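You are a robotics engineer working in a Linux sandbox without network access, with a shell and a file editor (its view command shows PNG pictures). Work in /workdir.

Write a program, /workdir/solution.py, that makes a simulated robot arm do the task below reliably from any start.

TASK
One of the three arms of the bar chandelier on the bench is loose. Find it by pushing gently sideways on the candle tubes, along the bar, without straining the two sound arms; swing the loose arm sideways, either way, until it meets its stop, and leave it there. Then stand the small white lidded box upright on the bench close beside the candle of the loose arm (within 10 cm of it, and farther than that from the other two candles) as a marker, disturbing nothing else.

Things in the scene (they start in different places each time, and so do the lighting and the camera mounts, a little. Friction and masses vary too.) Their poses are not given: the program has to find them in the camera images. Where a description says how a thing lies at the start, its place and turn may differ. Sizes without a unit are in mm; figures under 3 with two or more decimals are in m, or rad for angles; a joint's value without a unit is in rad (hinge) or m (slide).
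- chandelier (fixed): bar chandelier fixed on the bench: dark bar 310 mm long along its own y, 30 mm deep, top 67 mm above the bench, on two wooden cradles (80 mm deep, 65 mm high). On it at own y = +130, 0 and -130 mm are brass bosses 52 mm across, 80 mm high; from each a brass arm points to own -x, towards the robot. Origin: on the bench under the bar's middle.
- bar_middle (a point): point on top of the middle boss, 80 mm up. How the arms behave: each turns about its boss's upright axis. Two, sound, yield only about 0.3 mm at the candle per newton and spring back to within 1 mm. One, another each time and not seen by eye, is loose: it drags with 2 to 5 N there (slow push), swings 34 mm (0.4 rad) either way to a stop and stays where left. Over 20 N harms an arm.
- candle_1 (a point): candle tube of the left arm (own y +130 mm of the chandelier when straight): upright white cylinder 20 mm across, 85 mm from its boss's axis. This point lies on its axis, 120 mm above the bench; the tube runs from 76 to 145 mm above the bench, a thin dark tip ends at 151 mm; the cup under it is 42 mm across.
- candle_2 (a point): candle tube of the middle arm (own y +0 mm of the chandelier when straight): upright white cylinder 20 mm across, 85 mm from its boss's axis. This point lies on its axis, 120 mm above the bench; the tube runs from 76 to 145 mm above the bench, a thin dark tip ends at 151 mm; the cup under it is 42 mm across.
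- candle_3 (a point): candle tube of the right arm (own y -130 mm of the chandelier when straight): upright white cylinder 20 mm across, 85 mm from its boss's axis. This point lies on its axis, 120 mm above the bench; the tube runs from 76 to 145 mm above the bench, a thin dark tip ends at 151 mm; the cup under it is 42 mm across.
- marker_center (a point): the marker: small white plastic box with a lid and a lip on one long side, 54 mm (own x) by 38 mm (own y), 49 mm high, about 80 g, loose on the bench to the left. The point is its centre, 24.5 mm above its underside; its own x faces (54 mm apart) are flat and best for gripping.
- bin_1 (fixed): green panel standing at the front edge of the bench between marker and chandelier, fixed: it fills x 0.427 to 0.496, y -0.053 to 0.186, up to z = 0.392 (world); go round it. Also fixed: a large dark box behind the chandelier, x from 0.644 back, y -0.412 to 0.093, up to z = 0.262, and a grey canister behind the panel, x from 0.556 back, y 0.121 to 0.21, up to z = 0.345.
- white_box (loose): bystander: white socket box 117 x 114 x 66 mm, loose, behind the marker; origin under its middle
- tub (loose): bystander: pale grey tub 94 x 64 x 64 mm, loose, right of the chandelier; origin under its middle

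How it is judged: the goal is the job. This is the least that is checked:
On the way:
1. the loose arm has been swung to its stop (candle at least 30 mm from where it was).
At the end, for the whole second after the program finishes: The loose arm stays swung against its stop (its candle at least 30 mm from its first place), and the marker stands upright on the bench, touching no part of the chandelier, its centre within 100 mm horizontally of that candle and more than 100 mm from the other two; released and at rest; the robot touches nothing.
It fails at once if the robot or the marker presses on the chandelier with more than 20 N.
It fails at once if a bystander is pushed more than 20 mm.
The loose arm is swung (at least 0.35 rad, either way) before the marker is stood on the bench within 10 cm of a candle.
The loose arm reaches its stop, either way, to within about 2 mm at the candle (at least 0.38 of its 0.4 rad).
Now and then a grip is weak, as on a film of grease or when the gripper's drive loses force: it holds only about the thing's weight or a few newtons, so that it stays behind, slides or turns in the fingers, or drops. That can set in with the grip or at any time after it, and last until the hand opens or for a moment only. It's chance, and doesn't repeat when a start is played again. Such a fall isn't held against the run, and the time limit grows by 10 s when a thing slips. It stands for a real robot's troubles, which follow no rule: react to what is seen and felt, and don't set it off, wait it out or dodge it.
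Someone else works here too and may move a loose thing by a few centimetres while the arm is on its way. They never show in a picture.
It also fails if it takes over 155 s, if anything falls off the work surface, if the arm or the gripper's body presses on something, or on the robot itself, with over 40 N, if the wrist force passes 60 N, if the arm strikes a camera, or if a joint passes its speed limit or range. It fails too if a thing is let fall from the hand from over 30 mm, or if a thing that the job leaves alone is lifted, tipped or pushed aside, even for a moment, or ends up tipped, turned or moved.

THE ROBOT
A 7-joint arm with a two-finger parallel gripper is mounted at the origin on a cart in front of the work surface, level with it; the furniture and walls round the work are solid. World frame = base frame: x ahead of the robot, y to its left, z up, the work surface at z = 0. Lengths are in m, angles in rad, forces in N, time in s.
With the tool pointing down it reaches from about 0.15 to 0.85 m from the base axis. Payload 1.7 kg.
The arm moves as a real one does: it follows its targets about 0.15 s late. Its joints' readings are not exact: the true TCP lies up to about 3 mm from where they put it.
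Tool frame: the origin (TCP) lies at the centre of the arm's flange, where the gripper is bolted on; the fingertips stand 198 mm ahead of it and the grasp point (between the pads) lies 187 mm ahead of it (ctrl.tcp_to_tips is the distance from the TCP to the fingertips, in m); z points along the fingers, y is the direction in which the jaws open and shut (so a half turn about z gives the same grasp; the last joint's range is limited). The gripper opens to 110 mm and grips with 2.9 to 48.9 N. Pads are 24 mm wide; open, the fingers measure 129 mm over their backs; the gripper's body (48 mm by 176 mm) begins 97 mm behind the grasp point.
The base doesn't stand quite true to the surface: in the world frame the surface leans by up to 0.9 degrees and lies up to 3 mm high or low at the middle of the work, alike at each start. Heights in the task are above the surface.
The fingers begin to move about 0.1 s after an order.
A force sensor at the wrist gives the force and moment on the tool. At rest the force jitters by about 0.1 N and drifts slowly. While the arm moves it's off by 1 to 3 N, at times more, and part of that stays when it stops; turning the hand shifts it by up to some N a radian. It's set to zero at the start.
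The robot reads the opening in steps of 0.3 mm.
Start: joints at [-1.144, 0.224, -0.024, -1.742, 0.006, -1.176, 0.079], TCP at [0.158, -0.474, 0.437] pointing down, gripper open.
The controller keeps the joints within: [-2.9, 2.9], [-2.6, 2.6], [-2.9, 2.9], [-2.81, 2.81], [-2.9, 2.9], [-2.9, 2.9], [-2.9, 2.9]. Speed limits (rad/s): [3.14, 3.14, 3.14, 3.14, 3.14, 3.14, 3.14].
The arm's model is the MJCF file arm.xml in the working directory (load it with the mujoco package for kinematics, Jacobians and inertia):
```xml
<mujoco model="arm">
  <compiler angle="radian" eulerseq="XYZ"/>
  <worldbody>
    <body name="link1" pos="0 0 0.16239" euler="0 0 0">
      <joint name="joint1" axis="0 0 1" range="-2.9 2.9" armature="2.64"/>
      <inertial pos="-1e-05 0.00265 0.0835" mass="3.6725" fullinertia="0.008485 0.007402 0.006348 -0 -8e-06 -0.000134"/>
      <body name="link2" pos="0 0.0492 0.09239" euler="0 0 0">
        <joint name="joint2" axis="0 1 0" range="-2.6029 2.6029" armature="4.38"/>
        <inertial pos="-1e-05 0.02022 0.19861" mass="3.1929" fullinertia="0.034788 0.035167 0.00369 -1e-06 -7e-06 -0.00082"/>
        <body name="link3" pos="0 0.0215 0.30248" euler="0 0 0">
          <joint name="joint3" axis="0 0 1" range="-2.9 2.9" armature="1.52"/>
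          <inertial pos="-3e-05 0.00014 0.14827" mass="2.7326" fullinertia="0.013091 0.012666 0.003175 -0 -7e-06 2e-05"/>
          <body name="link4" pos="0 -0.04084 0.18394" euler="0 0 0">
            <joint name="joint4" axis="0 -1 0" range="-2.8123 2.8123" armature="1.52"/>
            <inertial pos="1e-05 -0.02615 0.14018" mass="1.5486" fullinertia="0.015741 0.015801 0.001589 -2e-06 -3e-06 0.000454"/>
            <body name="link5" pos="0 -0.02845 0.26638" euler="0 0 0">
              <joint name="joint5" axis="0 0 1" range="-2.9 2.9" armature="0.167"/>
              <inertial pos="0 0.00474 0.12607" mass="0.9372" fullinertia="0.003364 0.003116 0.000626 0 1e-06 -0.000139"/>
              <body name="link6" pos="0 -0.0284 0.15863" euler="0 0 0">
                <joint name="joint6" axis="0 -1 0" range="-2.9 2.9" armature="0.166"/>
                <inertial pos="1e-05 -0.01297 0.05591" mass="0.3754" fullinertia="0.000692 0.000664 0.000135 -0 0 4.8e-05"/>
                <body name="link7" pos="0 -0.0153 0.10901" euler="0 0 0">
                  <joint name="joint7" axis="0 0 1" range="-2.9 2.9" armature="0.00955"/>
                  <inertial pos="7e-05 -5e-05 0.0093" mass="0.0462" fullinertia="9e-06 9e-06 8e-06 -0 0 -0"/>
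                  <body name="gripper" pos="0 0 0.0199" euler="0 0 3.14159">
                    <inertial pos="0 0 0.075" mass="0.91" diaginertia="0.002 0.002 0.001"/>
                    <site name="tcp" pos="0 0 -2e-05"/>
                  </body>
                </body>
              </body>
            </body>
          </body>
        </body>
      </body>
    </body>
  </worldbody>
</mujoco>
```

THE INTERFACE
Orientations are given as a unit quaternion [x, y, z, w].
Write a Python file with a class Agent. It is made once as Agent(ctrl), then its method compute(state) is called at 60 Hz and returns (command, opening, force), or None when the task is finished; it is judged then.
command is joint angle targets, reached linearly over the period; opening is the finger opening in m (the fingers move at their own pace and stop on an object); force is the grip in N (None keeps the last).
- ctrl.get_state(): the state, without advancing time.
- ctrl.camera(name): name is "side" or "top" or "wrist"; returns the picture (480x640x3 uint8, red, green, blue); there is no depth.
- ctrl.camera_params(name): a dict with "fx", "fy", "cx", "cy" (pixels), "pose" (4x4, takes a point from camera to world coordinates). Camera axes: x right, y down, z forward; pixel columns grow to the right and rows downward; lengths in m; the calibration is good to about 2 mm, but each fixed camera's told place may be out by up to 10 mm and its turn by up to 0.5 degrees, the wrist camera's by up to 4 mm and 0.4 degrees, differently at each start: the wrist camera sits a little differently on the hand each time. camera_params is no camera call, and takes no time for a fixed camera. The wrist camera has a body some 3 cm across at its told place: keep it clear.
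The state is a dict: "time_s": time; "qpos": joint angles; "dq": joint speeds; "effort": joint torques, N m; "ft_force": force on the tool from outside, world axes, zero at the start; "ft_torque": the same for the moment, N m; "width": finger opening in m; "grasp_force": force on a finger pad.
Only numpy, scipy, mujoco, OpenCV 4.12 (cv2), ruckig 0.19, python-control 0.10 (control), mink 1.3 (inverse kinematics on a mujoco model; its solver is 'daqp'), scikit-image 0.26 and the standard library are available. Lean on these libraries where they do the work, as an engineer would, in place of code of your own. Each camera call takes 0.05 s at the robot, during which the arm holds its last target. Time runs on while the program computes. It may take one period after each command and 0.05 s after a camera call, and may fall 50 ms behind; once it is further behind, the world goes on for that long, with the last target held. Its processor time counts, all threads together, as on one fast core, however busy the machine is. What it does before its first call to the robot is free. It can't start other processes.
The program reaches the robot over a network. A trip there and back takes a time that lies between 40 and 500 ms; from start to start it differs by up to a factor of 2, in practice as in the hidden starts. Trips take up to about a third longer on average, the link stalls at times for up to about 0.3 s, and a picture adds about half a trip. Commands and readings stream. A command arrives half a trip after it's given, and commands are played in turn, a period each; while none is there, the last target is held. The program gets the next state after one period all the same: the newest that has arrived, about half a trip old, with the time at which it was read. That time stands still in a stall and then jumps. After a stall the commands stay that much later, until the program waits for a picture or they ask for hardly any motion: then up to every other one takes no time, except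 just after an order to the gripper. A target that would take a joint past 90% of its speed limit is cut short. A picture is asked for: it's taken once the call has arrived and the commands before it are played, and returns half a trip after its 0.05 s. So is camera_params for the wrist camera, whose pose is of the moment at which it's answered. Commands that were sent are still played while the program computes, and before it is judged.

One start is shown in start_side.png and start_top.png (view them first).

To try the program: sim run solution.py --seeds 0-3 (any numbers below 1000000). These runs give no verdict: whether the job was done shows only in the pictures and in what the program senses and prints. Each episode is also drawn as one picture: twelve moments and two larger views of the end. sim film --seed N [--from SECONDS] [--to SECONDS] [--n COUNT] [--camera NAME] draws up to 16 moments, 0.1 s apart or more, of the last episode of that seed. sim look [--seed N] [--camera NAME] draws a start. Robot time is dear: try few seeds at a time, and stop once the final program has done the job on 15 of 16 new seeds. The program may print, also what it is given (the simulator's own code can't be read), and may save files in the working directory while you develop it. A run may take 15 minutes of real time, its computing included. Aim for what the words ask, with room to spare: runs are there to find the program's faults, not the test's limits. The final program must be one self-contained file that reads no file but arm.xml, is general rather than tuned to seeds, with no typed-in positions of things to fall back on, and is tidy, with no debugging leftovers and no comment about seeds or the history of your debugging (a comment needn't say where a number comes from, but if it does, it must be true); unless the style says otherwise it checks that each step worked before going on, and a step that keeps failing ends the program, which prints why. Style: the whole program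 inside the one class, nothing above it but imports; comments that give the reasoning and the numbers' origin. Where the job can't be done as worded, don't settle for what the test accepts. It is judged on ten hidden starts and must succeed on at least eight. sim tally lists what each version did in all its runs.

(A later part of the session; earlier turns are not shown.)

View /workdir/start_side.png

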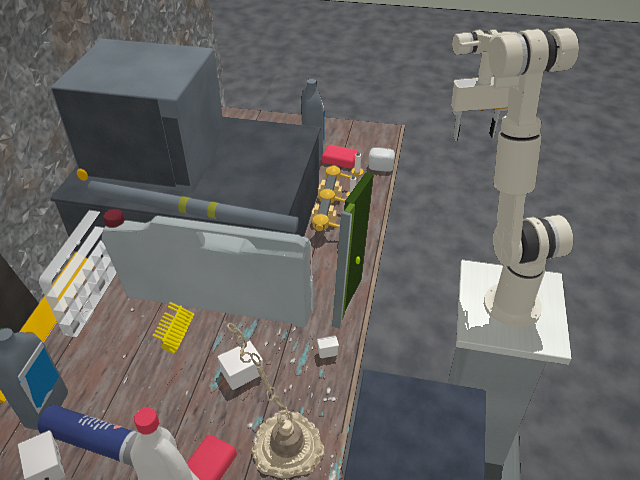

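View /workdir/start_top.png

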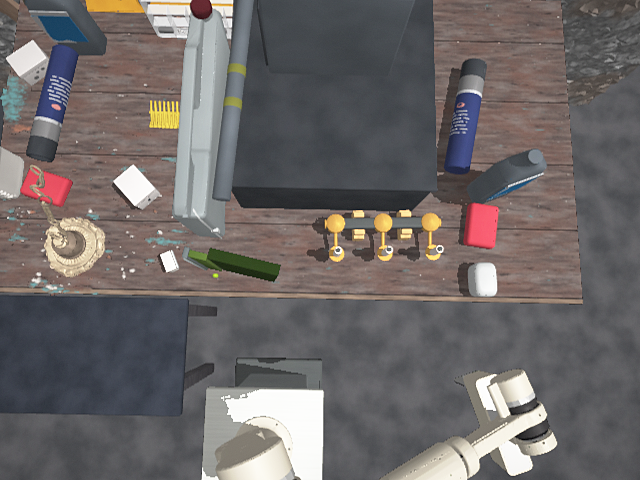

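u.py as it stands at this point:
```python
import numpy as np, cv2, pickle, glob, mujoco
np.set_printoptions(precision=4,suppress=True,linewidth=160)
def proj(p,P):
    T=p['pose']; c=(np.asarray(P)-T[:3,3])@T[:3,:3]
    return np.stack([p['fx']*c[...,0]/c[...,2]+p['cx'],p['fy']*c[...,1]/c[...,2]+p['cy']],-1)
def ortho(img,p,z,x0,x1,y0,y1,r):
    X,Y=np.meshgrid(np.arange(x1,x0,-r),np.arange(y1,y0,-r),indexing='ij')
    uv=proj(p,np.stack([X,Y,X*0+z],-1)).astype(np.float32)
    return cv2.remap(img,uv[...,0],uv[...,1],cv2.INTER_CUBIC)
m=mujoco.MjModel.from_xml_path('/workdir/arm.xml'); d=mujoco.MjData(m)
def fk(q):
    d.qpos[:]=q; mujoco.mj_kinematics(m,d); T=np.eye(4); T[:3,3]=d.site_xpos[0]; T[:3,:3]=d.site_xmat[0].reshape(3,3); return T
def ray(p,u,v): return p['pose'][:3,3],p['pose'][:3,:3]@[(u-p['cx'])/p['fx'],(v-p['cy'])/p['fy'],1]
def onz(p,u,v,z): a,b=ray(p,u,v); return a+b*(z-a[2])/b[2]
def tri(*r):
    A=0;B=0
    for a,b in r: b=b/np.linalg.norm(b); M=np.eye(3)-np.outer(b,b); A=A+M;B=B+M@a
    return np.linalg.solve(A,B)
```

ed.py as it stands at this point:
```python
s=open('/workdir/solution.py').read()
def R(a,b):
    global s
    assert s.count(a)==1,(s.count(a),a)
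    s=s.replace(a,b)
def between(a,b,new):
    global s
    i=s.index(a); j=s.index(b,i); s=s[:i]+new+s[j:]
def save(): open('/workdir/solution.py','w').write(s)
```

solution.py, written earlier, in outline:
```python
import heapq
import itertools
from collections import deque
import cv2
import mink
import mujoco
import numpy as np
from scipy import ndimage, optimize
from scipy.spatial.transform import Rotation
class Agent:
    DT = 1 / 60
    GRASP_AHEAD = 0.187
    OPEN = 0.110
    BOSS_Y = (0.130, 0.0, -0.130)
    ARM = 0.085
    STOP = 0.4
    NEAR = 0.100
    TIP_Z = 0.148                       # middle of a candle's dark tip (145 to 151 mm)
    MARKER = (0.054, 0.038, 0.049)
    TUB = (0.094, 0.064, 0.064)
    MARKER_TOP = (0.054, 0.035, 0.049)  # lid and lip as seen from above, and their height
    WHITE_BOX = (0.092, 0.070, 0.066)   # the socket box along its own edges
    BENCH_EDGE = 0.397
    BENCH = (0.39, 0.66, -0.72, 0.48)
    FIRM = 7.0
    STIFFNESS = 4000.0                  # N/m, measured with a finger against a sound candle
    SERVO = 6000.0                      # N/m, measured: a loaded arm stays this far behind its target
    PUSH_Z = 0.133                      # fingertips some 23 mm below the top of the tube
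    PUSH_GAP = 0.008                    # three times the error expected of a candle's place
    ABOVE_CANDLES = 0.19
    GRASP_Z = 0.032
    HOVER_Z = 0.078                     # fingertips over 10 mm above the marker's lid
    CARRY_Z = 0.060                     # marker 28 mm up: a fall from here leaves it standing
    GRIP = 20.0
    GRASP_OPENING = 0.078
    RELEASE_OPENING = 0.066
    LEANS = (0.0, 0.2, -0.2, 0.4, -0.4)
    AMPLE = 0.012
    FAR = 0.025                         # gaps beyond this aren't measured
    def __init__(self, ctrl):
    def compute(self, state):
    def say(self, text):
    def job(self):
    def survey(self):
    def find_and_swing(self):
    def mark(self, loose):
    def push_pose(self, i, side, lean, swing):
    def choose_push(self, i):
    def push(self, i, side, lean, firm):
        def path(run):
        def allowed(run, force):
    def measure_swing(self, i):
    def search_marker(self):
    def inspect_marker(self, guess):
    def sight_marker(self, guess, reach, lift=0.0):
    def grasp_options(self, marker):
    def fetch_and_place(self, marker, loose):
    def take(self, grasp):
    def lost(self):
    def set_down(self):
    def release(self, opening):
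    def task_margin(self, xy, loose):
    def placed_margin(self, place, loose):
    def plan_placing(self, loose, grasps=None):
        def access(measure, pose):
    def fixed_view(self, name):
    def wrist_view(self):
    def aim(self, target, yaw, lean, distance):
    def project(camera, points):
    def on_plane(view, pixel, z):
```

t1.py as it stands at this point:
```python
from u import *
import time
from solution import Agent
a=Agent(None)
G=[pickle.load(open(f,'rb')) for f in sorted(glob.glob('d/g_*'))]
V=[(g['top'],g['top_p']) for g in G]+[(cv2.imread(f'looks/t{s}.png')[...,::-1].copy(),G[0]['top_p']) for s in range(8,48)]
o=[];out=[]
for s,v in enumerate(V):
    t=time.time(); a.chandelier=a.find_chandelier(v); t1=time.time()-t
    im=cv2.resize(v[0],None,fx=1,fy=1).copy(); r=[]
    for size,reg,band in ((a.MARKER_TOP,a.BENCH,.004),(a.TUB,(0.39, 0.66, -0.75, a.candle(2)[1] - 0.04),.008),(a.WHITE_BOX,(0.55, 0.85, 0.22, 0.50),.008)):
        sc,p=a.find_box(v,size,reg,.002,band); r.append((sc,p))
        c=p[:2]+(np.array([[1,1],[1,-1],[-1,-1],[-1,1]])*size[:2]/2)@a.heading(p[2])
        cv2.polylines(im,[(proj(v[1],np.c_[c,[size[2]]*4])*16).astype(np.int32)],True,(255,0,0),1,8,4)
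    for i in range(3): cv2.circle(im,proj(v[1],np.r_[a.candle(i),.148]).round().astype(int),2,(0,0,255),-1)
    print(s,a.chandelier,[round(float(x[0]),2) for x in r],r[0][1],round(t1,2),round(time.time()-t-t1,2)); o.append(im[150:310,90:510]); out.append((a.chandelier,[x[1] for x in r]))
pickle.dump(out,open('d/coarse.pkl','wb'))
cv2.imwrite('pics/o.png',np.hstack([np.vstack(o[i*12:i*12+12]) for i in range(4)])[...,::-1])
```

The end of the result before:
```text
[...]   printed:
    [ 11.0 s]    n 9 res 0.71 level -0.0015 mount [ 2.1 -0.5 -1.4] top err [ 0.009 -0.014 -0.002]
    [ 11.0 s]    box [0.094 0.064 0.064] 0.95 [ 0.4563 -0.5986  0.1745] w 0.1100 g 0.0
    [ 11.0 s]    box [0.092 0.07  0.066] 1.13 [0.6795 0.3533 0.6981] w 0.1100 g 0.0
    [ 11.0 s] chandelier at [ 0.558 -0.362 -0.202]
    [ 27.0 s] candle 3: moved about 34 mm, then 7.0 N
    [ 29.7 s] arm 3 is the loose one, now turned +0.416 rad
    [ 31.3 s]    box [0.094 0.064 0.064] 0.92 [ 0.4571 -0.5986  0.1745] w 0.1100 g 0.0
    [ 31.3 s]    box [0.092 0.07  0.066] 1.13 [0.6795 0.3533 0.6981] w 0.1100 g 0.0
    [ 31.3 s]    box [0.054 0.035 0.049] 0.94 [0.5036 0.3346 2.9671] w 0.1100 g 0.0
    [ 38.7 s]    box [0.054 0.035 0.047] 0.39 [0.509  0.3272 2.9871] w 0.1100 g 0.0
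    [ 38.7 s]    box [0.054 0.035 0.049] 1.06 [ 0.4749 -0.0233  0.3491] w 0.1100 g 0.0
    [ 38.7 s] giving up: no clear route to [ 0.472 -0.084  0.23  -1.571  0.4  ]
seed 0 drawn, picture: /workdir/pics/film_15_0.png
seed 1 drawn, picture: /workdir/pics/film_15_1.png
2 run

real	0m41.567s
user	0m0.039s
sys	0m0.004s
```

```bash
cd /workdir; cat > vb.py <<'E'
from u import *
import sys,os
f=sys.argv[1] if len(sys.argv)>1 else max(glob.glob('d/r_*'),key=os.path.getmtime)
L,V,B,ch=pickle.load(open(f,'rb'))
o=[v[1][0].copy() for v in V[2:4]]
for v,size,(sc,p) in B:
    if size[0]>.06: continue
    im=v[0].copy(); c,s=np.cos(p[2]),np.sin(p[2])
    k=p[:2]+(np.array([[1,1],[1,-1],[-1,-1],[-1,1]])*size[:2]/2)@np.array([[c,s],[-s,c]])
    cv2.polylines(im,[(proj(v[1],np.c_[k,[size[2]]*4])*16).astype(np.int32)],True,(255,0,0),1,8,4); cv2.putText(im,'%.2f'%sc,(5,470),0,1,(255,255,0),2); o.append(im)
o=o[:12]; o+=[o[0]*0]*(-len(o)%3)
cv2.imwrite('pics/o.png',np.vstack([np.hstack(o[i:i+3]) for i in range(0,len(o),3)])[...,::-1])
E
ls d/r_*; python vb.py d/r_55*; python -c "
from u import *
L,V,B,ch=pickle.load(open(sorted(glob.glob('d/r_56*'))[0],'rb'))
g=lambda q:(lambda T:T[:3,3]+.187*T[:3,2])(fk(q))
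k=0
for st,p,h,o in L[::15]:
  if 14<st['time_s']<16 or 23<st['time_s']<29 or st['time_s']>44: print(round(st['time_s'],2),p[:3],(g(st['qpos'])-p[:3])*1e3,st['ft_force'].round(1),round(st['width'],4))
"
```

View /workdir/pics/o.png

```text
d/r_558_361.pkl
d/r_567_375.pkl
14.2 [ 0.4555 -0.5175  0.1601] [ 0.3271  0.1168 28.609 ] [ 2.  -0.6  0. ] 0.0005
14.45 [ 0.4555 -0.5175  0.1404] [ 0.376  -0.0023 44.8722] [ 1.9 -0.7 -0. ] 0.0005
14.7 [ 0.4555 -0.5175  0.1312] [ 0.0862  0.1649 37.1989] [ 2.1 -0.7 -0.5] 0.0005
14.95 [ 0.4555 -0.5175  0.1311] [-0.0018  0.0676 17.4716] [ 1.5 -1.3 -0.1] 0.0005
15.2 [ 0.4555 -0.5175  0.1311] [-0.1349  0.2039  2.2778] [ 2.1 -1.2 -0.2] 0.0005
15.45 [ 0.4555 -0.5175  0.1311] [ 0.1319 -0.0717  0.2958] [ 2.2 -0.8  0.1] 0.0005
15.7 [ 0.4557 -0.5161  0.1311] [-0.1591 -1.4052  0.1965] [ 2.  -1.   0.1] 0.0005
15.95 [ 0.456  -0.5144  0.1311] [-0.5044 -3.0967  0.0813] [ 2.1 -0.7  0. ] 0.0005
23.2 [ 0.4575 -0.5067  0.1311] [-0.5754 -1.7535  0.0894] [ 2.6 -7.9 -3.4] 0.0005
23.45 [ 0.4575 -0.5067  0.1311] [-0.5761 -1.7565  0.092 ] [ 2.6 -8.  -3.5] 0.0005
23.7 [ 0.4575 -0.5067  0.1311] [-0.5737 -1.7541  0.0926] [ 2.7 -8.  -3.3] 0.0005
23.95 [ 0.4575 -0.5067  0.1311] [-0.5743 -1.754   0.0908] [ 2.8 -7.9 -3.5] 0.0005
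24.2 [ 0.4575 -0.5067  0.1311] [-0.5751 -1.7559  0.0923] [ 2.8 -7.9 -3.4] 0.0005
24.45 [ 0.4575 -0.5067  0.1311] [-0.5745 -1.7548  0.0915] [ 2.8 -8.  -3.6] 0.0005
24.7 [ 0.4575 -0.5067  0.1311] [-0.574  -1.7536  0.0908] [ 2.6 -7.9 -3.7] 0.0005
24.95 [ 0.4575 -0.5067  0.1311] [-0.5749 -1.7549  0.0932] [ 2.8 -8.1 -3.6] 0.0005
25.2 [ 0.4575 -0.5067  0.1311] [-0.575 -1.754  0.091] [ 2.7 -7.9 -3.5] 0.0005
25.45 [ 0.4575 -0.5067  0.1311] [-0.5733 -1.7563  0.0924] [ 2.7 -8.  -3.5] 0.0005
25.7 [ 0.4575 -0.5067  0.1311] [-0.575  -1.754   0.0923] [ 2.6 -8.  -3.4] 0.0005
25.95 [ 0.4575 -0.5067  0.1311] [-0.5757 -1.7556  0.0926] [ 2.7 -7.9 -3.4] 0.0005
26.2 [ 0.4575 -0.5067  0.1311] [-0.5755 -1.7557  0.0926] [ 2.5 -8.  -3.5] 0.0005
26.45 [ 0.4575 -0.5067  0.1311] [-0.5744 -1.7551  0.0921] [ 2.6 -8.  -3.5] 0.0005
26.7 [ 0.4575 -0.5067  0.1311] [-0.5756 -1.7539  0.0904] [ 2.7 -7.9 -3.5] 0.0005
26.95 [ 0.4575 -0.5067  0.1311] [-0.5757 -1.7577  0.0936] [ 2.6 -8.1 -3.5] 0.0005
27.2 [ 0.4575 -0.5067  0.1311] [-0.5724 -1.7542  0.0922] [ 2.6 -8.1 -3.5] 0.0005
27.45 [ 0.4575 -0.5067  0.1311] [-0.5724 -1.7545  0.0926] [ 2.6 -8.1 -3.5] 0.0005
27.7 [ 0.4575 -0.5067  0.1311] [-0.5738 -1.7556  0.0929] [ 2.7 -8.1 -3.5] 0.0005
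27.95 [ 0.4575 -0.5067  0.1311] [-0.5748 -1.7559  0.0911] [ 2.7 -8.1 -3.3] 0.0005
28.2 [ 0.4575 -0.5067  0.1311] [-0.5732 -1.7554  0.0927] [ 2.6 -8.  -3.6] 0.0005
28.45 [ 0.4575 -0.5067  0.1311] [-0.5765 -1.755   0.0937] [ 2.6 -7.9 -3.5] 0.0005
28.7 [ 0.4575 -0.5067  0.1311] [-0.575  -1.7556  0.0928] [ 2.7 -8.1 -3.5] 0.0005
28.95 [ 0.4575 -0.5067  0.1311] [-0.5757 -1.7558  0.0925] [ 2.7 -8.  -3.5] 0.0005
44.2 [ 0.4575 -0.5067  0.1311] [-0.5748 -1.7556  0.0922] [ 2.6 -7.9 -3.3] 0.0005
44.45 [ 0.4575 -0.5067  0.1311] [-0.5747 -1.7547  0.0914] [ 2.5 -7.9 -3.5] 0.0005
44.7 [ 0.4575 -0.5067  0.1311] [-0.5746 -1.7541  0.0902] [ 2.5 -7.9 -3.4] 0.0005
44.95 [ 0.4575 -0.5067  0.1311] [-0.5719 -1.7555  0.0938] [ 2.7 -7.9 -3.3] 0.0005
45.2 [ 0.4575 -0.5067  0.1311] [-0.5744 -1.7545  0.0901] [ 2.7 -8.1 -3.4] 0.0005
45.45 [ 0.4575 -0.5067  0.1311] [-0.5741 -1.756   0.0923] [ 2.7 -8.  -3.4] 0.0005
```

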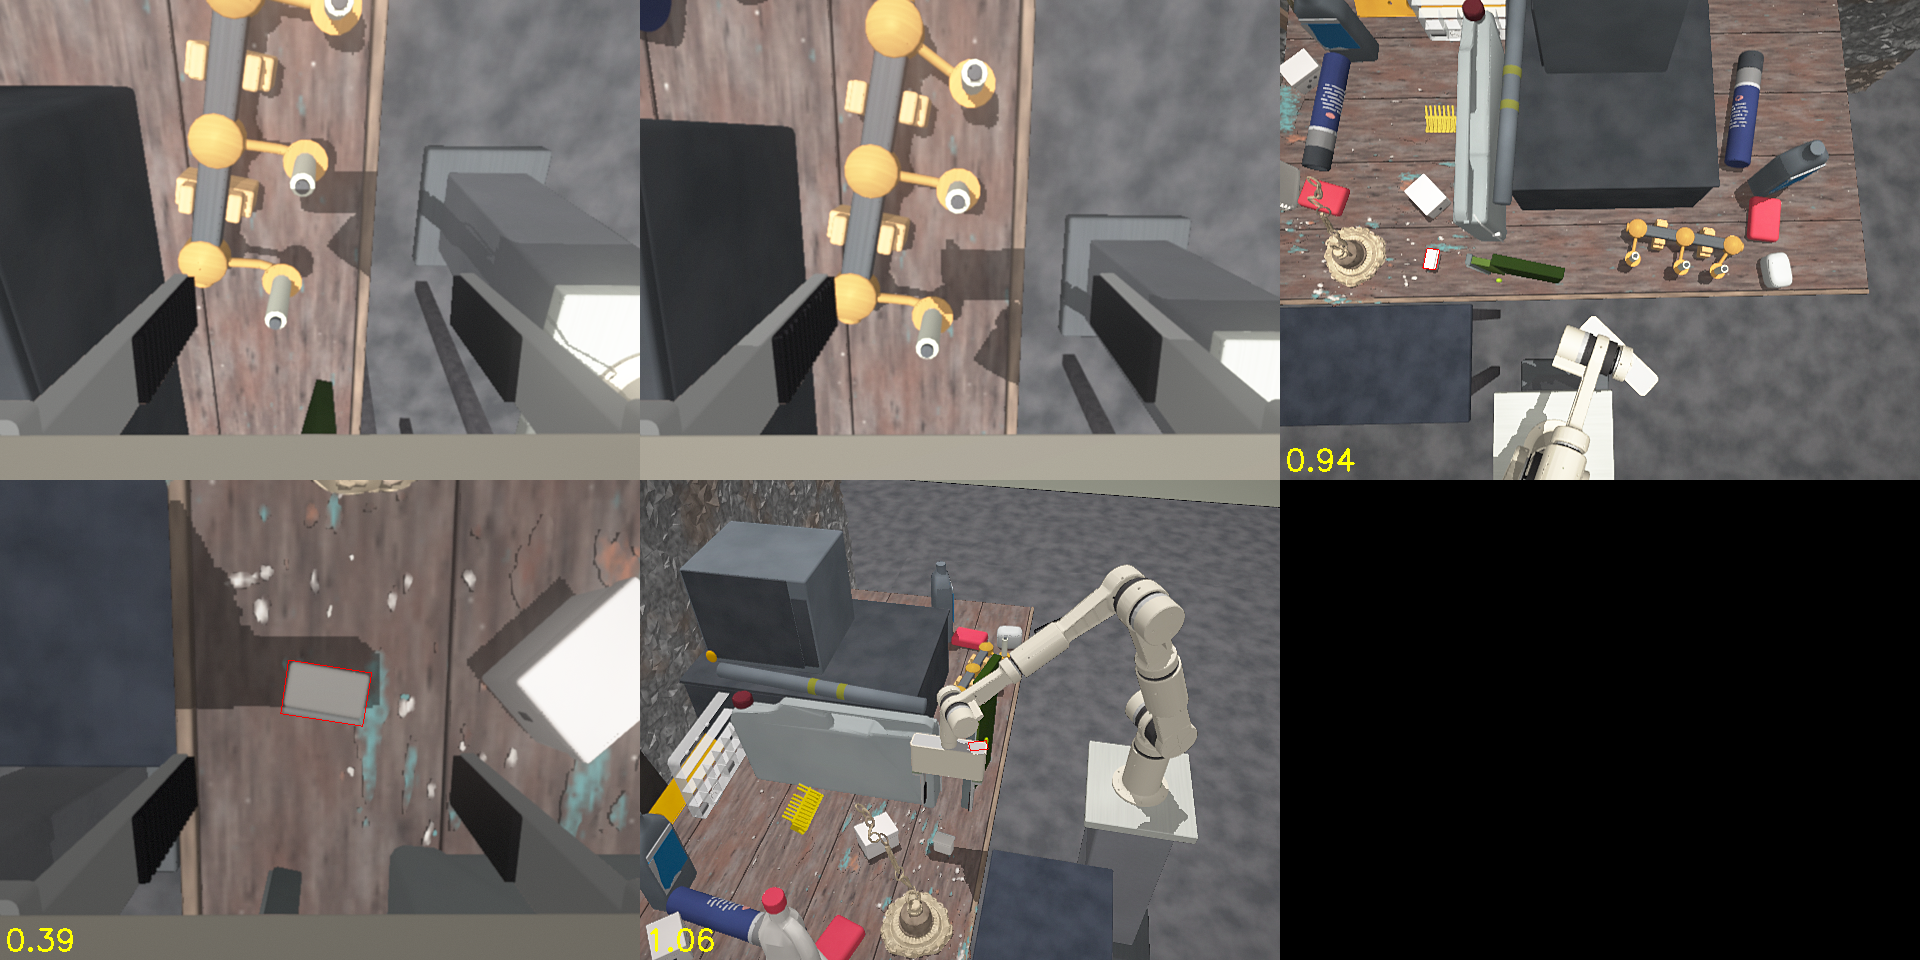

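```bash
cd /workdir; python - <<'E'
from ed import *
R('''            ordered = max(ordered, min(ordered + speed * self.DT, length, allowed(run, force)))
''','''            # While readings keep coming, 1 mm/s is safe in any case, and lets the force build up.
            least = ordered + 0.001 * self.DT * (self.state["time_s"] > read_at)
            read_at = self.state["time_s"]
            ordered = min(length, max(least, min(ordered + speed * self.DT, allowed(run, force))))
''')
R("        ordered = 0.0\n","        ordered = read_at = 0.0\n")
R('''        layers = np.dstack([np.log(picture.min(axis=2)), 1 - picture.min(axis=2) / picture.max(axis=2)])
''','''        saturation = 1 - picture.min(axis=2) / picture.max(axis=2)
        layers = np.dstack([np.log(picture.min(axis=2)) - 2 * saturation, saturation])
''')
R('''        Each edge of its top is scored by the ratio of brightness just inside it to that just
        outside the box's outline, which shadows leave much the same.  The weakest edge counts
        extra, to refuse paint specks and corners of larger things; colour counts against.
''','''        Each edge of its top is scored by how much brighter and greyer it is just inside than
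        just outside the box's outline: in shadow it is no brighter than the sunlit bench, but
        still greyer.  The weakest edge counts extra, to refuse paint specks and the corners of
        larger things, and colour on the top counts against.
''')
R('''        for name in ("top", "side"):
            view = self.fixed_view(name)
            if name == "top":
                self.find_bystanders(view)
''','''        views = self.fixed_view("top"), self.fixed_view("side")
        self.find_bystanders(views[0])
        for view in views:
''')
R("[0, -0.08 * distance, distance, 1]","[0, -0.04 * distance, distance, 1]")
save()
E
python t1.py | awk '{print $1,$0}' | grep -o '\] \[.*' | cut -c1-55 | column -c 200;  time sim run dev.py --seeds 0-1
```

```text
seed 0: ran (81.18 s, 5.19 s of it while the program computed)
  peaks (forces smoothed over 0.04 s; joint_speed as a share of its limit): {'wrist_N': 8.61, 'joint_speed': 0.58}
  printed:
    [ 11.3 s]    n 9 res 0.77 level -0.0016 mount [-0.2 -0.9 -1.7] top err [-0.     0.001  0.019]
    [ 11.3 s]    box [0.094 0.064 0.064] 1.28 [ 0.4598 -0.6174  2.9671] w 0.1100 g 0.0
    [ 11.3 s]    box [0.092 0.07  0.066] 1.43 [0.7244 0.4018 0.5236] w 0.1100 g 0.0
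    [ 11.3 s] chandelier at [ 0.568 -0.376 -0.181]
    [ 20.9 s] candle 3: moved about 1 mm, then 7.0 N
    [ 36.2 s] candle 2: moved about 34 mm, then 7.1 N
    [ 38.6 s] arm 2 is the loose one, now turned +0.403 rad
    [ 40.3 s]    box [0.094 0.064 0.064] 1.28 [ 0.4598 -0.6174  2.9671] w 0.1100 g 0.0
    [ 40.3 s]    box [0.092 0.07  0.066] 1.45 [0.7244 0.4018 0.5236] w 0.1100 g 0.0
    [ 40.3 s]    box [0.054 0.035 0.049] 1.23 [0.5358 0.2947 0.3491] w 0.1100 g 0.0
    [ 48.8 s]    box [0.054 0.035 0.047] 1.14 [0.5252 0.2976 0.3091] w 0.1100 g 0.0
    [ 48.8 s]    plan 0.0127 [ 0.434 -0.368  0.03   1.389  0.   ] grasp [0.525 0.298 0.03  1.88  0.   ]
    [ 52.6 s]    box [0.054 0.035 0.047] 0.95 [0.5254 0.2988 0.3891] w 0.0779 g 0.0
    [ 60.0 s]    box [0.054 0.035 0.047] 0.86 [0.5256 0.2995 0.4091] w 0.0525 g 20.0
    [ 62.5 s]    box [0.054 0.035 0.075] 0.86 [0.5259 0.2988 0.3891] w 0.0525 g 20.0
    [ 74.0 s] set down +4 mm from the expected height, 2.7 N
    [ 79.0 s]    box [0.054 0.035 0.047] 1.11 [ 0.4344 -0.3696  2.9671] w 0.1100 g 0.0
    [ 79.0 s] the marker stands by candle 2 with 20 mm to spare
    [ 79.0 s] done
seed 1: ran (72.88 s, 4.29 s of it while the program computed)
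  peaks (forces smoothed over 0.04 s; joint_speed as a share of its limit): {'wrist_N': 9.11, 'joint_speed': 0.59}
  printed:
    [ 11.0 s]    n 9 res 0.93 level -0.0019 mount [ 2.1 -0.6 -1.6] top err [ 0.009 -0.014 -0.002]
    [ 11.0 s]    box [0.094 0.064 0.064] 1.32 [ 0.4563 -0.5985  0.1745] w 0.1100 g 0.0
    [ 11.0 s]    box [0.092 0.07  0.066] 1.51 [0.678  0.352  0.6981] w 0.1100 g 0.0
    [ 11.0 s] chandelier at [ 0.558 -0.362 -0.202]
    [ 26.9 s] candle 3: moved about 34 mm, then 7.0 N
    [ 29.5 s] arm 3 is the loose one, now turned +0.415 rad
    [ 31.2 s]    box [0.094 0.064 0.064] 1.28 [ 0.455 -0.599  0.   ] w 0.1100 g 0.0
    [ 31.2 s]    box [0.092 0.07  0.066] 1.51 [0.678  0.352  0.6981] w 0.1100 g 0.0
    [ 31.2 s]    box [0.054 0.035 0.049] 1.13 [0.5036 0.3346 2.9671] w 0.1100 g 0.0
    [ 39.3 s]    box [0.054 0.035 0.047] 0.66 [0.5087 0.3266 2.8871] w 0.1100 g 0.0
    [ 39.3 s]    plan 0.0132 [ 0.444 -0.508  0.03  -1.773  0.   ] grasp [ 0.509  0.327  0.03  -1.825  0.   ]
    [ 44.0 s]    box [0.054 0.035 0.047] 0.75 [0.509  0.3253 2.8671] w 0.0779 g 0.0
    [ 51.3 s]    box [0.054 0.035 0.047] 0.76 [0.5083 0.3242 3.0671] w 0.0530 g 19.8
    [ 53.7 s]    box [0.054 0.035 0.075] 0.60 [0.5083 0.3248 3.0271] w 0.0530 g 19.8
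    [ 65.8 s] set down +3 mm from the expected height, 2.8 N
    [ 71.0 s]    box [0.054 0.035 0.047] 1.17 [ 0.4436 -0.5076  3.0271] w 0.1100 g 0.0
    [ 71.0 s] the marker stands by candle 3 with 25 mm to spare
    [ 71.0 s] done
seed 0 drawn, picture: /workdir/pics/film_17_0.png
seed 1 drawn, picture: /workdir/pics/film_17_1.png
2 run
bash: column: command not found

real	1m7.491s
user	0m0.031s
sys	0m0.000s
```

```bash
cd /workdir; python vb.py d/r_558*; python - <<'E'
from u import *
o=[]
for f in sorted(glob.glob('d/r_*')):
  L,V,B,ch=pickle.load(open(f,'rb')); r=[]
  for v,size,(sc,p) in B:
    if size[0]>.06 or v[1]['fx']>450: continue
    im=ortho(v[0],v[1],size[2],p[0]-.04,p[0]+.04,p[1]-.04,p[1]+.04,.00025)[:320,:320].copy(); c,s=np.cos(p[2]),np.sin(p[2])
    k=(np.array([[1,1],[1,-1],[-1,-1],[-1,1]])*size[:2]/2)@np.array([[c,s],[-s,c]])
    cv2.polylines(im,[((.04-k[:,::-1])/.00025).astype(np.int32)],True,(255,0,0)); r.append(im)
  if len(r)==5:o.append(np.hstack(r))
cv2.imwrite('pics/o2.png',np.vstack(o)[...,::-1])
E
```

View /workdir/pics/o2.png

View /workdir/pics/film_17_0.png

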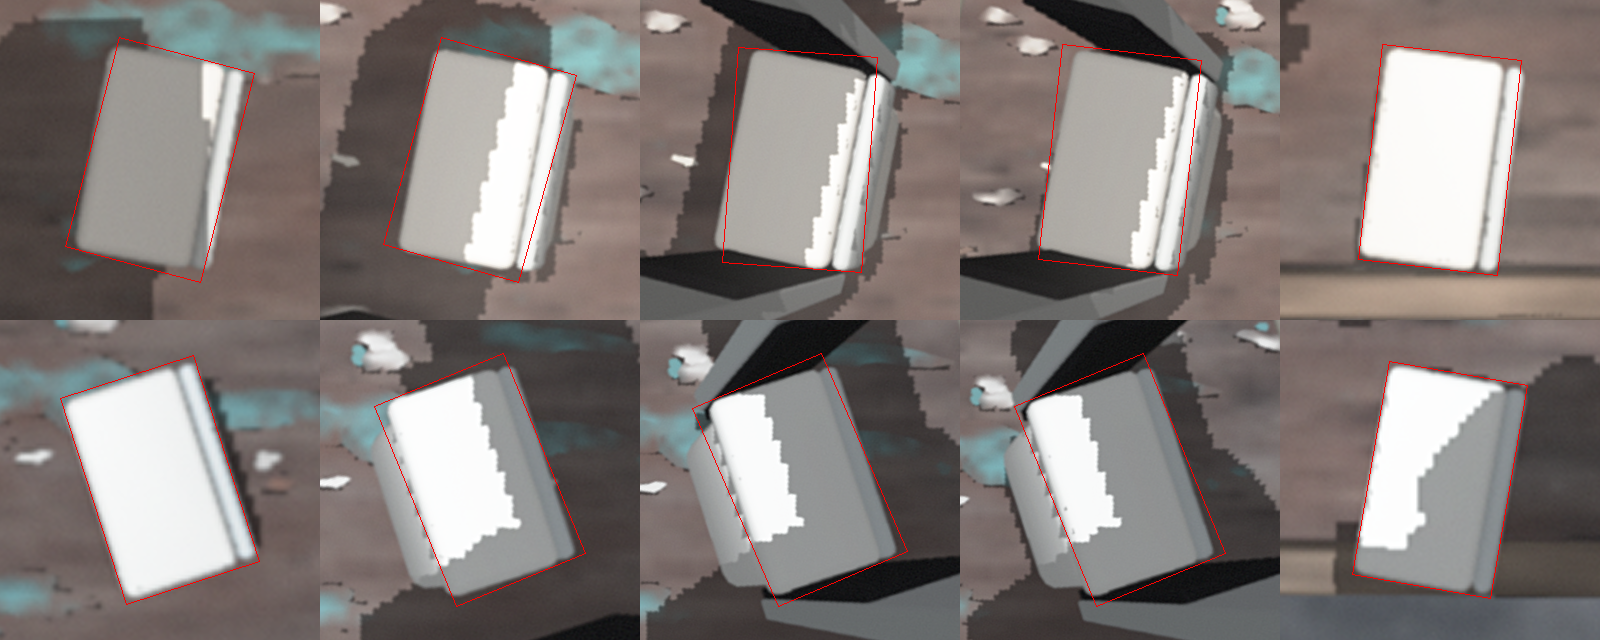

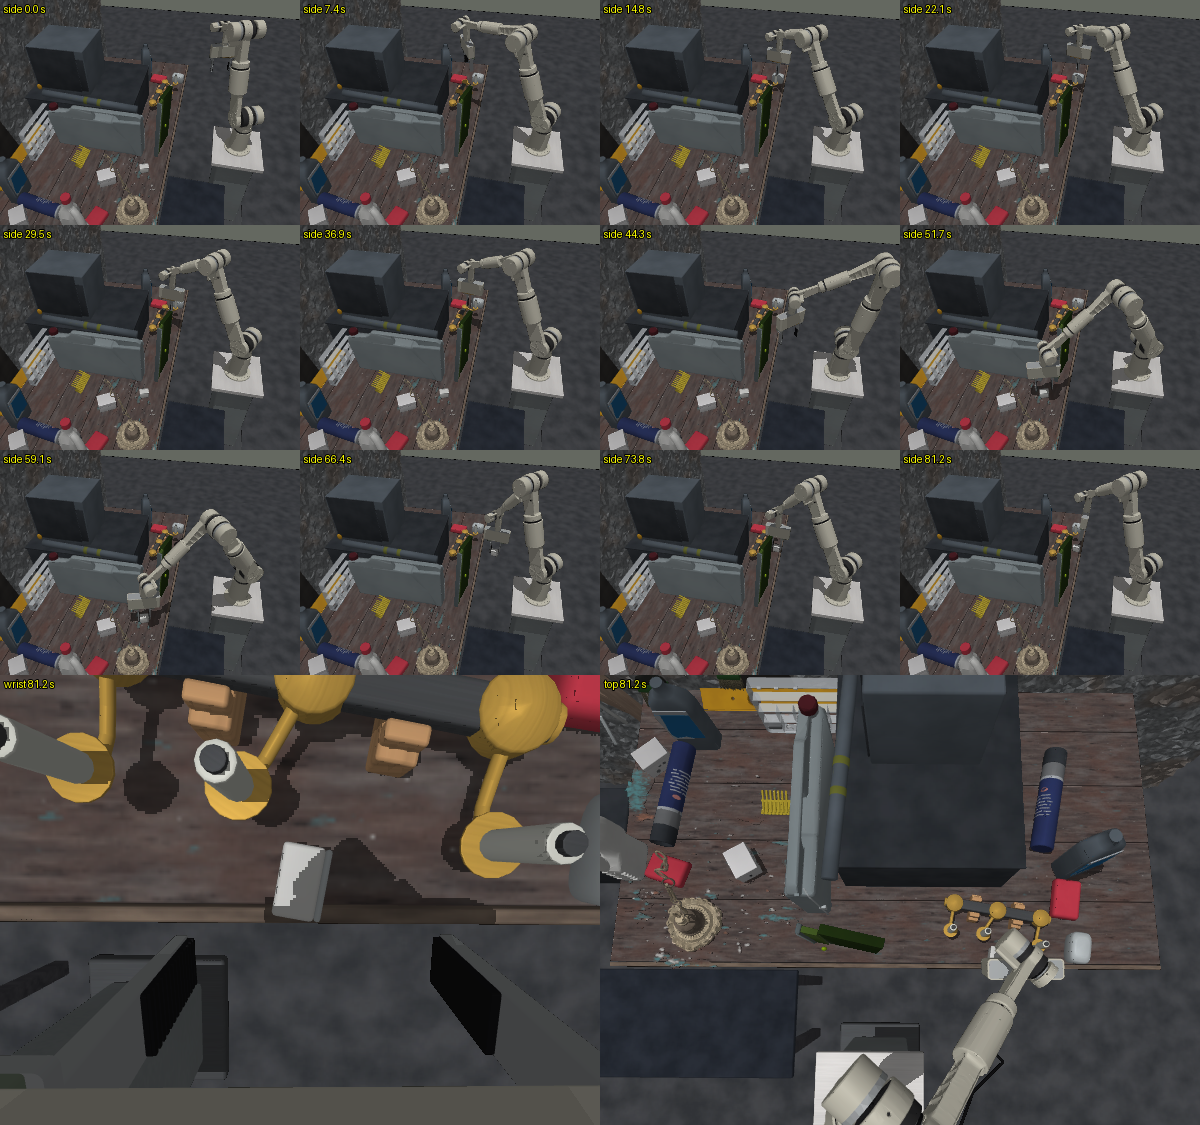

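```bash
cd /workdir; python - <<'E'
from ed import *
R("MARKER_TOP = (0.054, 0.035, 0.049)  #","MARKER_TOP = (0.052, 0.033, 0.049)  #")
save()
from u import *
from solution import Agent
a=Agent(None)
for f in sorted(glob.glob('d/r_*')):
  L,V,B,ch=pickle.load(open(f,'rb'))
  for v,size,(sc,p) in B:
    if size[0]>.06 or v[1]['fx']>450: continue
    print(sc,p,a.find_box(v,(.052,.033,size[2]),a.around(p,.004),.0004,.002,p[2]+np.linspace(-.2,.2,21)))
E
python t1.py | grep -o '\] \[.*' | cut -c1-50 | paste - - - ; sim run dev.py --seeds 19,21,23,26 | grep -v '0.06[46]\]'
```

```text
0.66277397 [0.5087 0.3266 2.8871] (np.float32(0.9634488), array([0.509 , 0.3261, 2.9671]))
0.74683744 [0.509  0.3253 2.8671] (np.float32(1.293527), array([0.509 , 0.3253, 2.9671]))
0.75560266 [0.5083 0.3242 3.0671] (np.float32(1.419391), array([0.5085, 0.325 , 2.9471]))
0.60141057 [0.5083 0.3248 3.0271] (np.float32(1.1176028), array([0.5083, 0.3248, 2.9471]))
1.1710348 [ 0.4436 -0.5076  3.0271] (np.float32(1.3407828), array([ 0.4436, -0.5072,  3.0071]))
1.1401683 [0.5252 0.2976 0.3091] (np.float32(1.3515627), array([0.5253, 0.2973, 0.3091]))
0.9461002 [0.5254 0.2988 0.3891] (np.float32(1.2805684), array([0.5255, 0.2984, 0.3291]))
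0.85654014 [0.5256 0.2995 0.4091] (np.float32(1.3651195), array([0.5259, 0.2987, 0.3291]))
0.86297166 [0.5259 0.2988 0.3891] (np.float32(1.3327008), array([0.5259, 0.2988, 0.3291]))
1.1096902 [ 0.4344 -0.3696  2.9671] (np.float32(0.8992218), array([ 0.4344, -0.3696,  2.9671]))
] [0.95, 1.12, 1.34] [0.4861 0.2585 2.9671] 0.51 1	] [0.97, 1.29, 1.51] [0.505 0.332 0.   ] 0.63 1.46	] [0.97, 1.38, 1.33] [0.5492 0.2798 2.7925] 0.52 1
] [1.22, 1.26, 1.43] [0.5358 0.2947 0.3491] 0.55 1	] [1.09, 1.14, 1.21] [0.4692 0.3833 2.618 ] 0.66 1	] [1.13, 1.23, 1.45] [0.5234 0.3956 0.1745] 0.6 1.
] [0.89, 1.05, 1.37] [0.5322 0.3011 2.9671] 0.51 1	] [1.27, 1.12, 1.37] [0.497 0.268 0.   ] 0.49 1.4	] [1.2, 1.25, 1.48] [0.5116 0.359  0.1745] 0.52 1.
] [1.14, 1.18, 1.43] [0.552  0.373  0.3491] 0.49 1	] [0.8, 1.26, 0.89] [0.5627 0.3801 0.1745] 0.52 1.	] [1.13, 1.4, 0.88] [0.4731 0.2547 0.1745] 0.53 1.
] [1.22, 1.0, 1.33] [0.5705 0.3612 0.5236] 0.56 1.	] [0.89, 1.21, 1.22] [0.4781 0.3876 0.1745] 0.57 1	] [0.98, 1.37, 1.36] [0.4392 0.4454 2.7925] 0.58 1
] [1.02, 1.22, 1.24] [0.4922 0.3312 0.1745] 0.61 1	] [1.17, 1.2, 1.42] [0.5108 0.3555 2.7925] 0.53 1.	] [0.92, 1.28, 1.46] [0.5462 0.3533 2.7925] 0.51 1
] [1.13, 1.29, 1.41] [0.5066 0.3458 0.3491] 0.54 1	] [1.02, 1.09, 1.29] [0.5135 0.246  2.7925] 0.59 1	] [1.04, 1.14, 1.49] [0.5376 0.2924 0.1745] 0.49 1
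] [0.93, 1.05, 1.26] [0.5259 0.3818 0.1745] 0.49 1	] [1.14, 1.17, 0.95] [0.526  0.3351 0.1745] 0.6 1.	] [0.87, 1.44, 1.48] [0.5168 0.3294 0.1745] 0.69 1
] [1.15, 1.11, 1.33] [0.5113 0.3043 2.7925] 0.54 1	] [1.03, 1.22, 1.43] [0.4541 0.3634 2.7925] 0.63 1	] [1.15, 0.97, 1.37] [0.4513 0.2752 0.1745] 0.62 1
] [0.98, 1.11, 1.45] [0.5086 0.3053 2.9671] 0.63 1	] [1.14, 1.01, 1.37] [0.4783 0.3064 0.1745] 0.59 1	] [1.06, 1.28, 1.38] [0.4596 0.2351 0.3491] 0.53 1
] [0.77, 1.07, 1.38] [0.5146 0.3776 2.7925] 0.59 1	] [1.02, 1.11, 1.44] [0.5263 0.2457 0.5236] 0.49 1	] [0.87, 0.86, 1.27] [0.5421 0.3685 2.9671] 0.49 1
] [0.89, 1.02, 1.26] [0.4274 0.3838 2.7925] 0.48 1	] [1.04, 1.29, 1.45] [0.5578 0.3384 2.7925] 0.52 1	] [1.01, 1.22, 1.24] [0.5114 0.3833 0.1745] 0.48 1
] [1.15, 1.26, 1.51] [0.5193 0.3847 0.1745] 0.49 1	] [1.09, 1.14, 1.37] [0.5119 0.3001 0.1745] 0.51 1	] [1.05, 1.21, 1.33] [0.4363 0.3254 0.1745] 0.54 1
] [1.03, 1.22, 1.44] [0.5481 0.3938 0.1745] 0.51 1	] [0.94, 1.16, 1.27] [0.567 0.372 0.   ] 0.51 1.26	] [1.01, 1.17, 1.02] [0.5004 0.3444 2.7925] 0.49 1
] [1.06, 1.03, 1.34] [0.5715 0.4166 2.618 ] 0.55 1	] [1.18, 1.25, 1.5] [0.5387 0.3089 0.1745] 0.53 1.	] [1.15, 1.37, 1.34] [0.533  0.249  0.1745] 0.49 1
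] [1.01, 1.47, 1.42] [0.5333 0.3973 0.1745] 0.48 1	] [1.3, 1.23, 1.51] [0.5486 0.3106 0.1745] 0.53 1.	] [0.96, 1.16, 1.47] [0.444  0.2947 2.7925] 0.57 1
seed 19: ran (79.48 s, 6.03 s of it while the program computed)
  peaks (forces smoothed over 0.04 s; joint_speed as a share of its limit): {'wrist_N': 8.4, 'joint_speed': 0.89}
  printed:
    [ 11.6 s]    n 9 res 1.02 level -0.0017 mount [ 1.5  1.1 -2. ] top err [-0.005 -0.013 -0.021]
    [ 11.6 s] chandelier at [ 0.58  -0.353 -0.121]
    [ 27.7 s] candle 3: moved about 34 mm, then 7.1 N
    [ 30.3 s] arm 3 is the loose one, now turned +0.411 rad
    [ 32.0 s]    box [0.052 0.033 0.049] 1.03 [0.5321 0.2563 2.7925] w 0.1100 g 0.0
    [ 40.3 s]    box [0.052 0.033 0.047] 1.00 [0.5233 0.2467 2.7925] w 0.1100 g 0.0
    [ 40.3 s]    plan 0.0052 [ 0.439 -0.493  0.03  -0.514 -0.4  ] grasp [ 0.523  0.247  0.03  -1.92  -0.4  ]
    [ 49.1 s]    box [0.052 0.033 0.047] 1.16 [0.5237 0.2466 2.7925] w 0.0779 g 0.0
    [ 56.5 s]    box [0.052 0.033 0.047] 1.28 [0.5231 0.2472 2.7925] w 0.0525 g 20.0
    [ 59.1 s]    box [0.052 0.033 0.075] 1.27 [0.5231 0.2472 2.7925] w 0.0525 g 20.0
    [ 72.2 s] set down +3 mm from the expected height, 2.7 N
    [ 77.5 s]    box [0.052 0.033 0.047] 1.26 [ 0.4395 -0.4938  1.0872] w 0.1100 g 0.0
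    [ 77.5 s] the marker stands by candle 3 with 24 mm to spare
    [ 77.5 s] done
seed 21: ran (69.46 s, 5.86 s of it while the program computed)
  peaks (forces smoothed over 0.04 s; joint_speed as a share of its limit): {'wrist_N': 11.03, 'joint_speed': 0.61}
  printed:
    [ 10.9 s]    n 9 res 40.00 level -0.0024 mount [-0.3  1.6 -0.4] top err [-0.006 -0.006  0.004]
    [ 10.9 s] chandelier at [ 0.562 -0.209 -0.046]
    [ 26.2 s] candle 3: moved about 34 mm, then 7.1 N
    [ 28.6 s] arm 3 is the loose one, now turned +0.418 rad
    [ 30.0 s]    box [0.052 0.033 0.049] 0.98 [0.542  0.3826 0.1745] w 0.1100 g 0.0
    [ 38.3 s]    box [0.052 0.033 0.047] 1.42 [0.5287 0.3741 0.1545] w 0.1100 g 0.0
    [ 38.3 s]    plan 0.0131 [ 0.442 -0.365  0.03  -1.617  0.   ] grasp [ 0.529  0.374  0.03  -1.416  0.   ]
    [ 43.0 s]    box [0.052 0.033 0.047] 1.24 [0.5285 0.3727 0.1545] w 0.0779 g 0.0
    [ 49.7 s]    box [0.052 0.033 0.047] 1.60 [0.5291 0.3718 0.1345] w 0.0525 g 20.0
    [ 52.1 s]    box [0.052 0.033 0.075] 1.61 [0.5291 0.3718 0.1345] w 0.0525 g 20.0
    [ 63.1 s] set down +4 mm from the expected height, 2.5 N
    [ 67.4 s]    box [0.052 0.033 0.047] 1.36 [ 0.4424 -0.3652 -0.06  ] w 0.1100 g 0.0
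    [ 67.4 s] the marker stands by candle 3 with 25 mm to spare
    [ 67.4 s] done
seed 23: ran (96.17 s, 6.83 s of it while the program computed)
  peaks (forces smoothed over 0.04 s; joint_speed as a share of its limit): {'wrist_N': 11.54, 'joint_speed': 0.77}; upsets: ['marker was moved 27 mm at 57.2 s']
  printed:
    [ 11.8 s]    n 9 res 0.82 level -0.0016 mount [-0.5 -0.7  0.5] top err [ 0.003  0.005 -0.012]
    [ 11.8 s] chandelier at [ 0.55  -0.193  0.238]
    [ 22.5 s] candle 3: moved about 3 mm, then 7.0 N
    [ 31.7 s] candle 2: moved about 3 mm, then 7.1 N
    [ 48.2 s] candle 1: moved about 35 mm, then 7.1 N
    [ 50.9 s] arm 1 is the loose one, now turned +0.434 rad
    [ 52.3 s]    box [0.052 0.033 0.049] 1.03 [0.5017 0.3003 0.1745] w 0.1100 g 0.0
    [ 61.3 s]    box [0.052 0.033 0.047] 1.31 [0.518  0.3272 0.08  ] w 0.1100 g 0.0
    [ 61.3 s]    plan 0.0104 [ 0.429 -0.103  0.03   1.416 -0.4  ] grasp [ 0.518  0.327  0.03  -1.491 -0.4  ]
    [ 67.7 s]    box [0.052 0.033 0.047] 1.29 [0.518  0.3276 0.08  ] w 0.0779 g 0.0
    [ 75.7 s]    box [0.052 0.033 0.047] 1.56 [0.518  0.3272 0.06  ] w 0.0525 g 20.0
    [ 78.4 s]    box [0.052 0.033 0.075] 1.50 [0.518  0.3268 0.06  ] w 0.0525 g 20.0
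    [ 91.0 s] set down +5 mm from the expected height, 2.6 N
    [ 94.4 s] giving up: [ 0.35  -0.122  0.105  0.402 -0.213] is out of reach
seed 26: ran (69.74 s, 1.35 s of it while the program computed)
  peaks (forces smoothed over 0.04 s; joint_speed as a share of its limit): {'wrist_N': 9.78, 'joint_speed': 0.63}
  printed:
    [ 10.0 s]    n 9 res 43.87 level -0.0012 mount [ 0.9 -2.   1.2] top err [ 0.01  -0.002  0.   ]
    [ 10.0 s] chandelier at [ 0.49  -0.233  0.   ]
    [ 24.8 s] candle 3: moved about 36 mm, then 7.1 N
    [ 27.2 s] arm 3 is the loose one, now turned -0.122 rad
    [ 39.2 s] candle 3: moved about 26 mm, then 8.0 N
    [ 41.6 s] arm 3 is the loose one, now turned -0.122 rad
    [ 53.7 s] candle 3: moved about 26 mm, then 8.0 N
    [ 56.0 s] arm 3 is the loose one, now turned -0.122 rad
    [ 68.1 s] candle 3: moved about 26 mm, then 8.0 N
    [ 68.1 s] giving up: arm 3 yields but doesn't reach its stop
seed 19 drawn, picture: /workdir/pics/film_21_19.png
seed 21 drawn, picture: /workdir/pics/film_21_21.png
seed 23 drawn, picture: /workdir/pics/film_21_23.png
seed 26 drawn, picture: /workdir/pics/film_21_26.png
4 run
```

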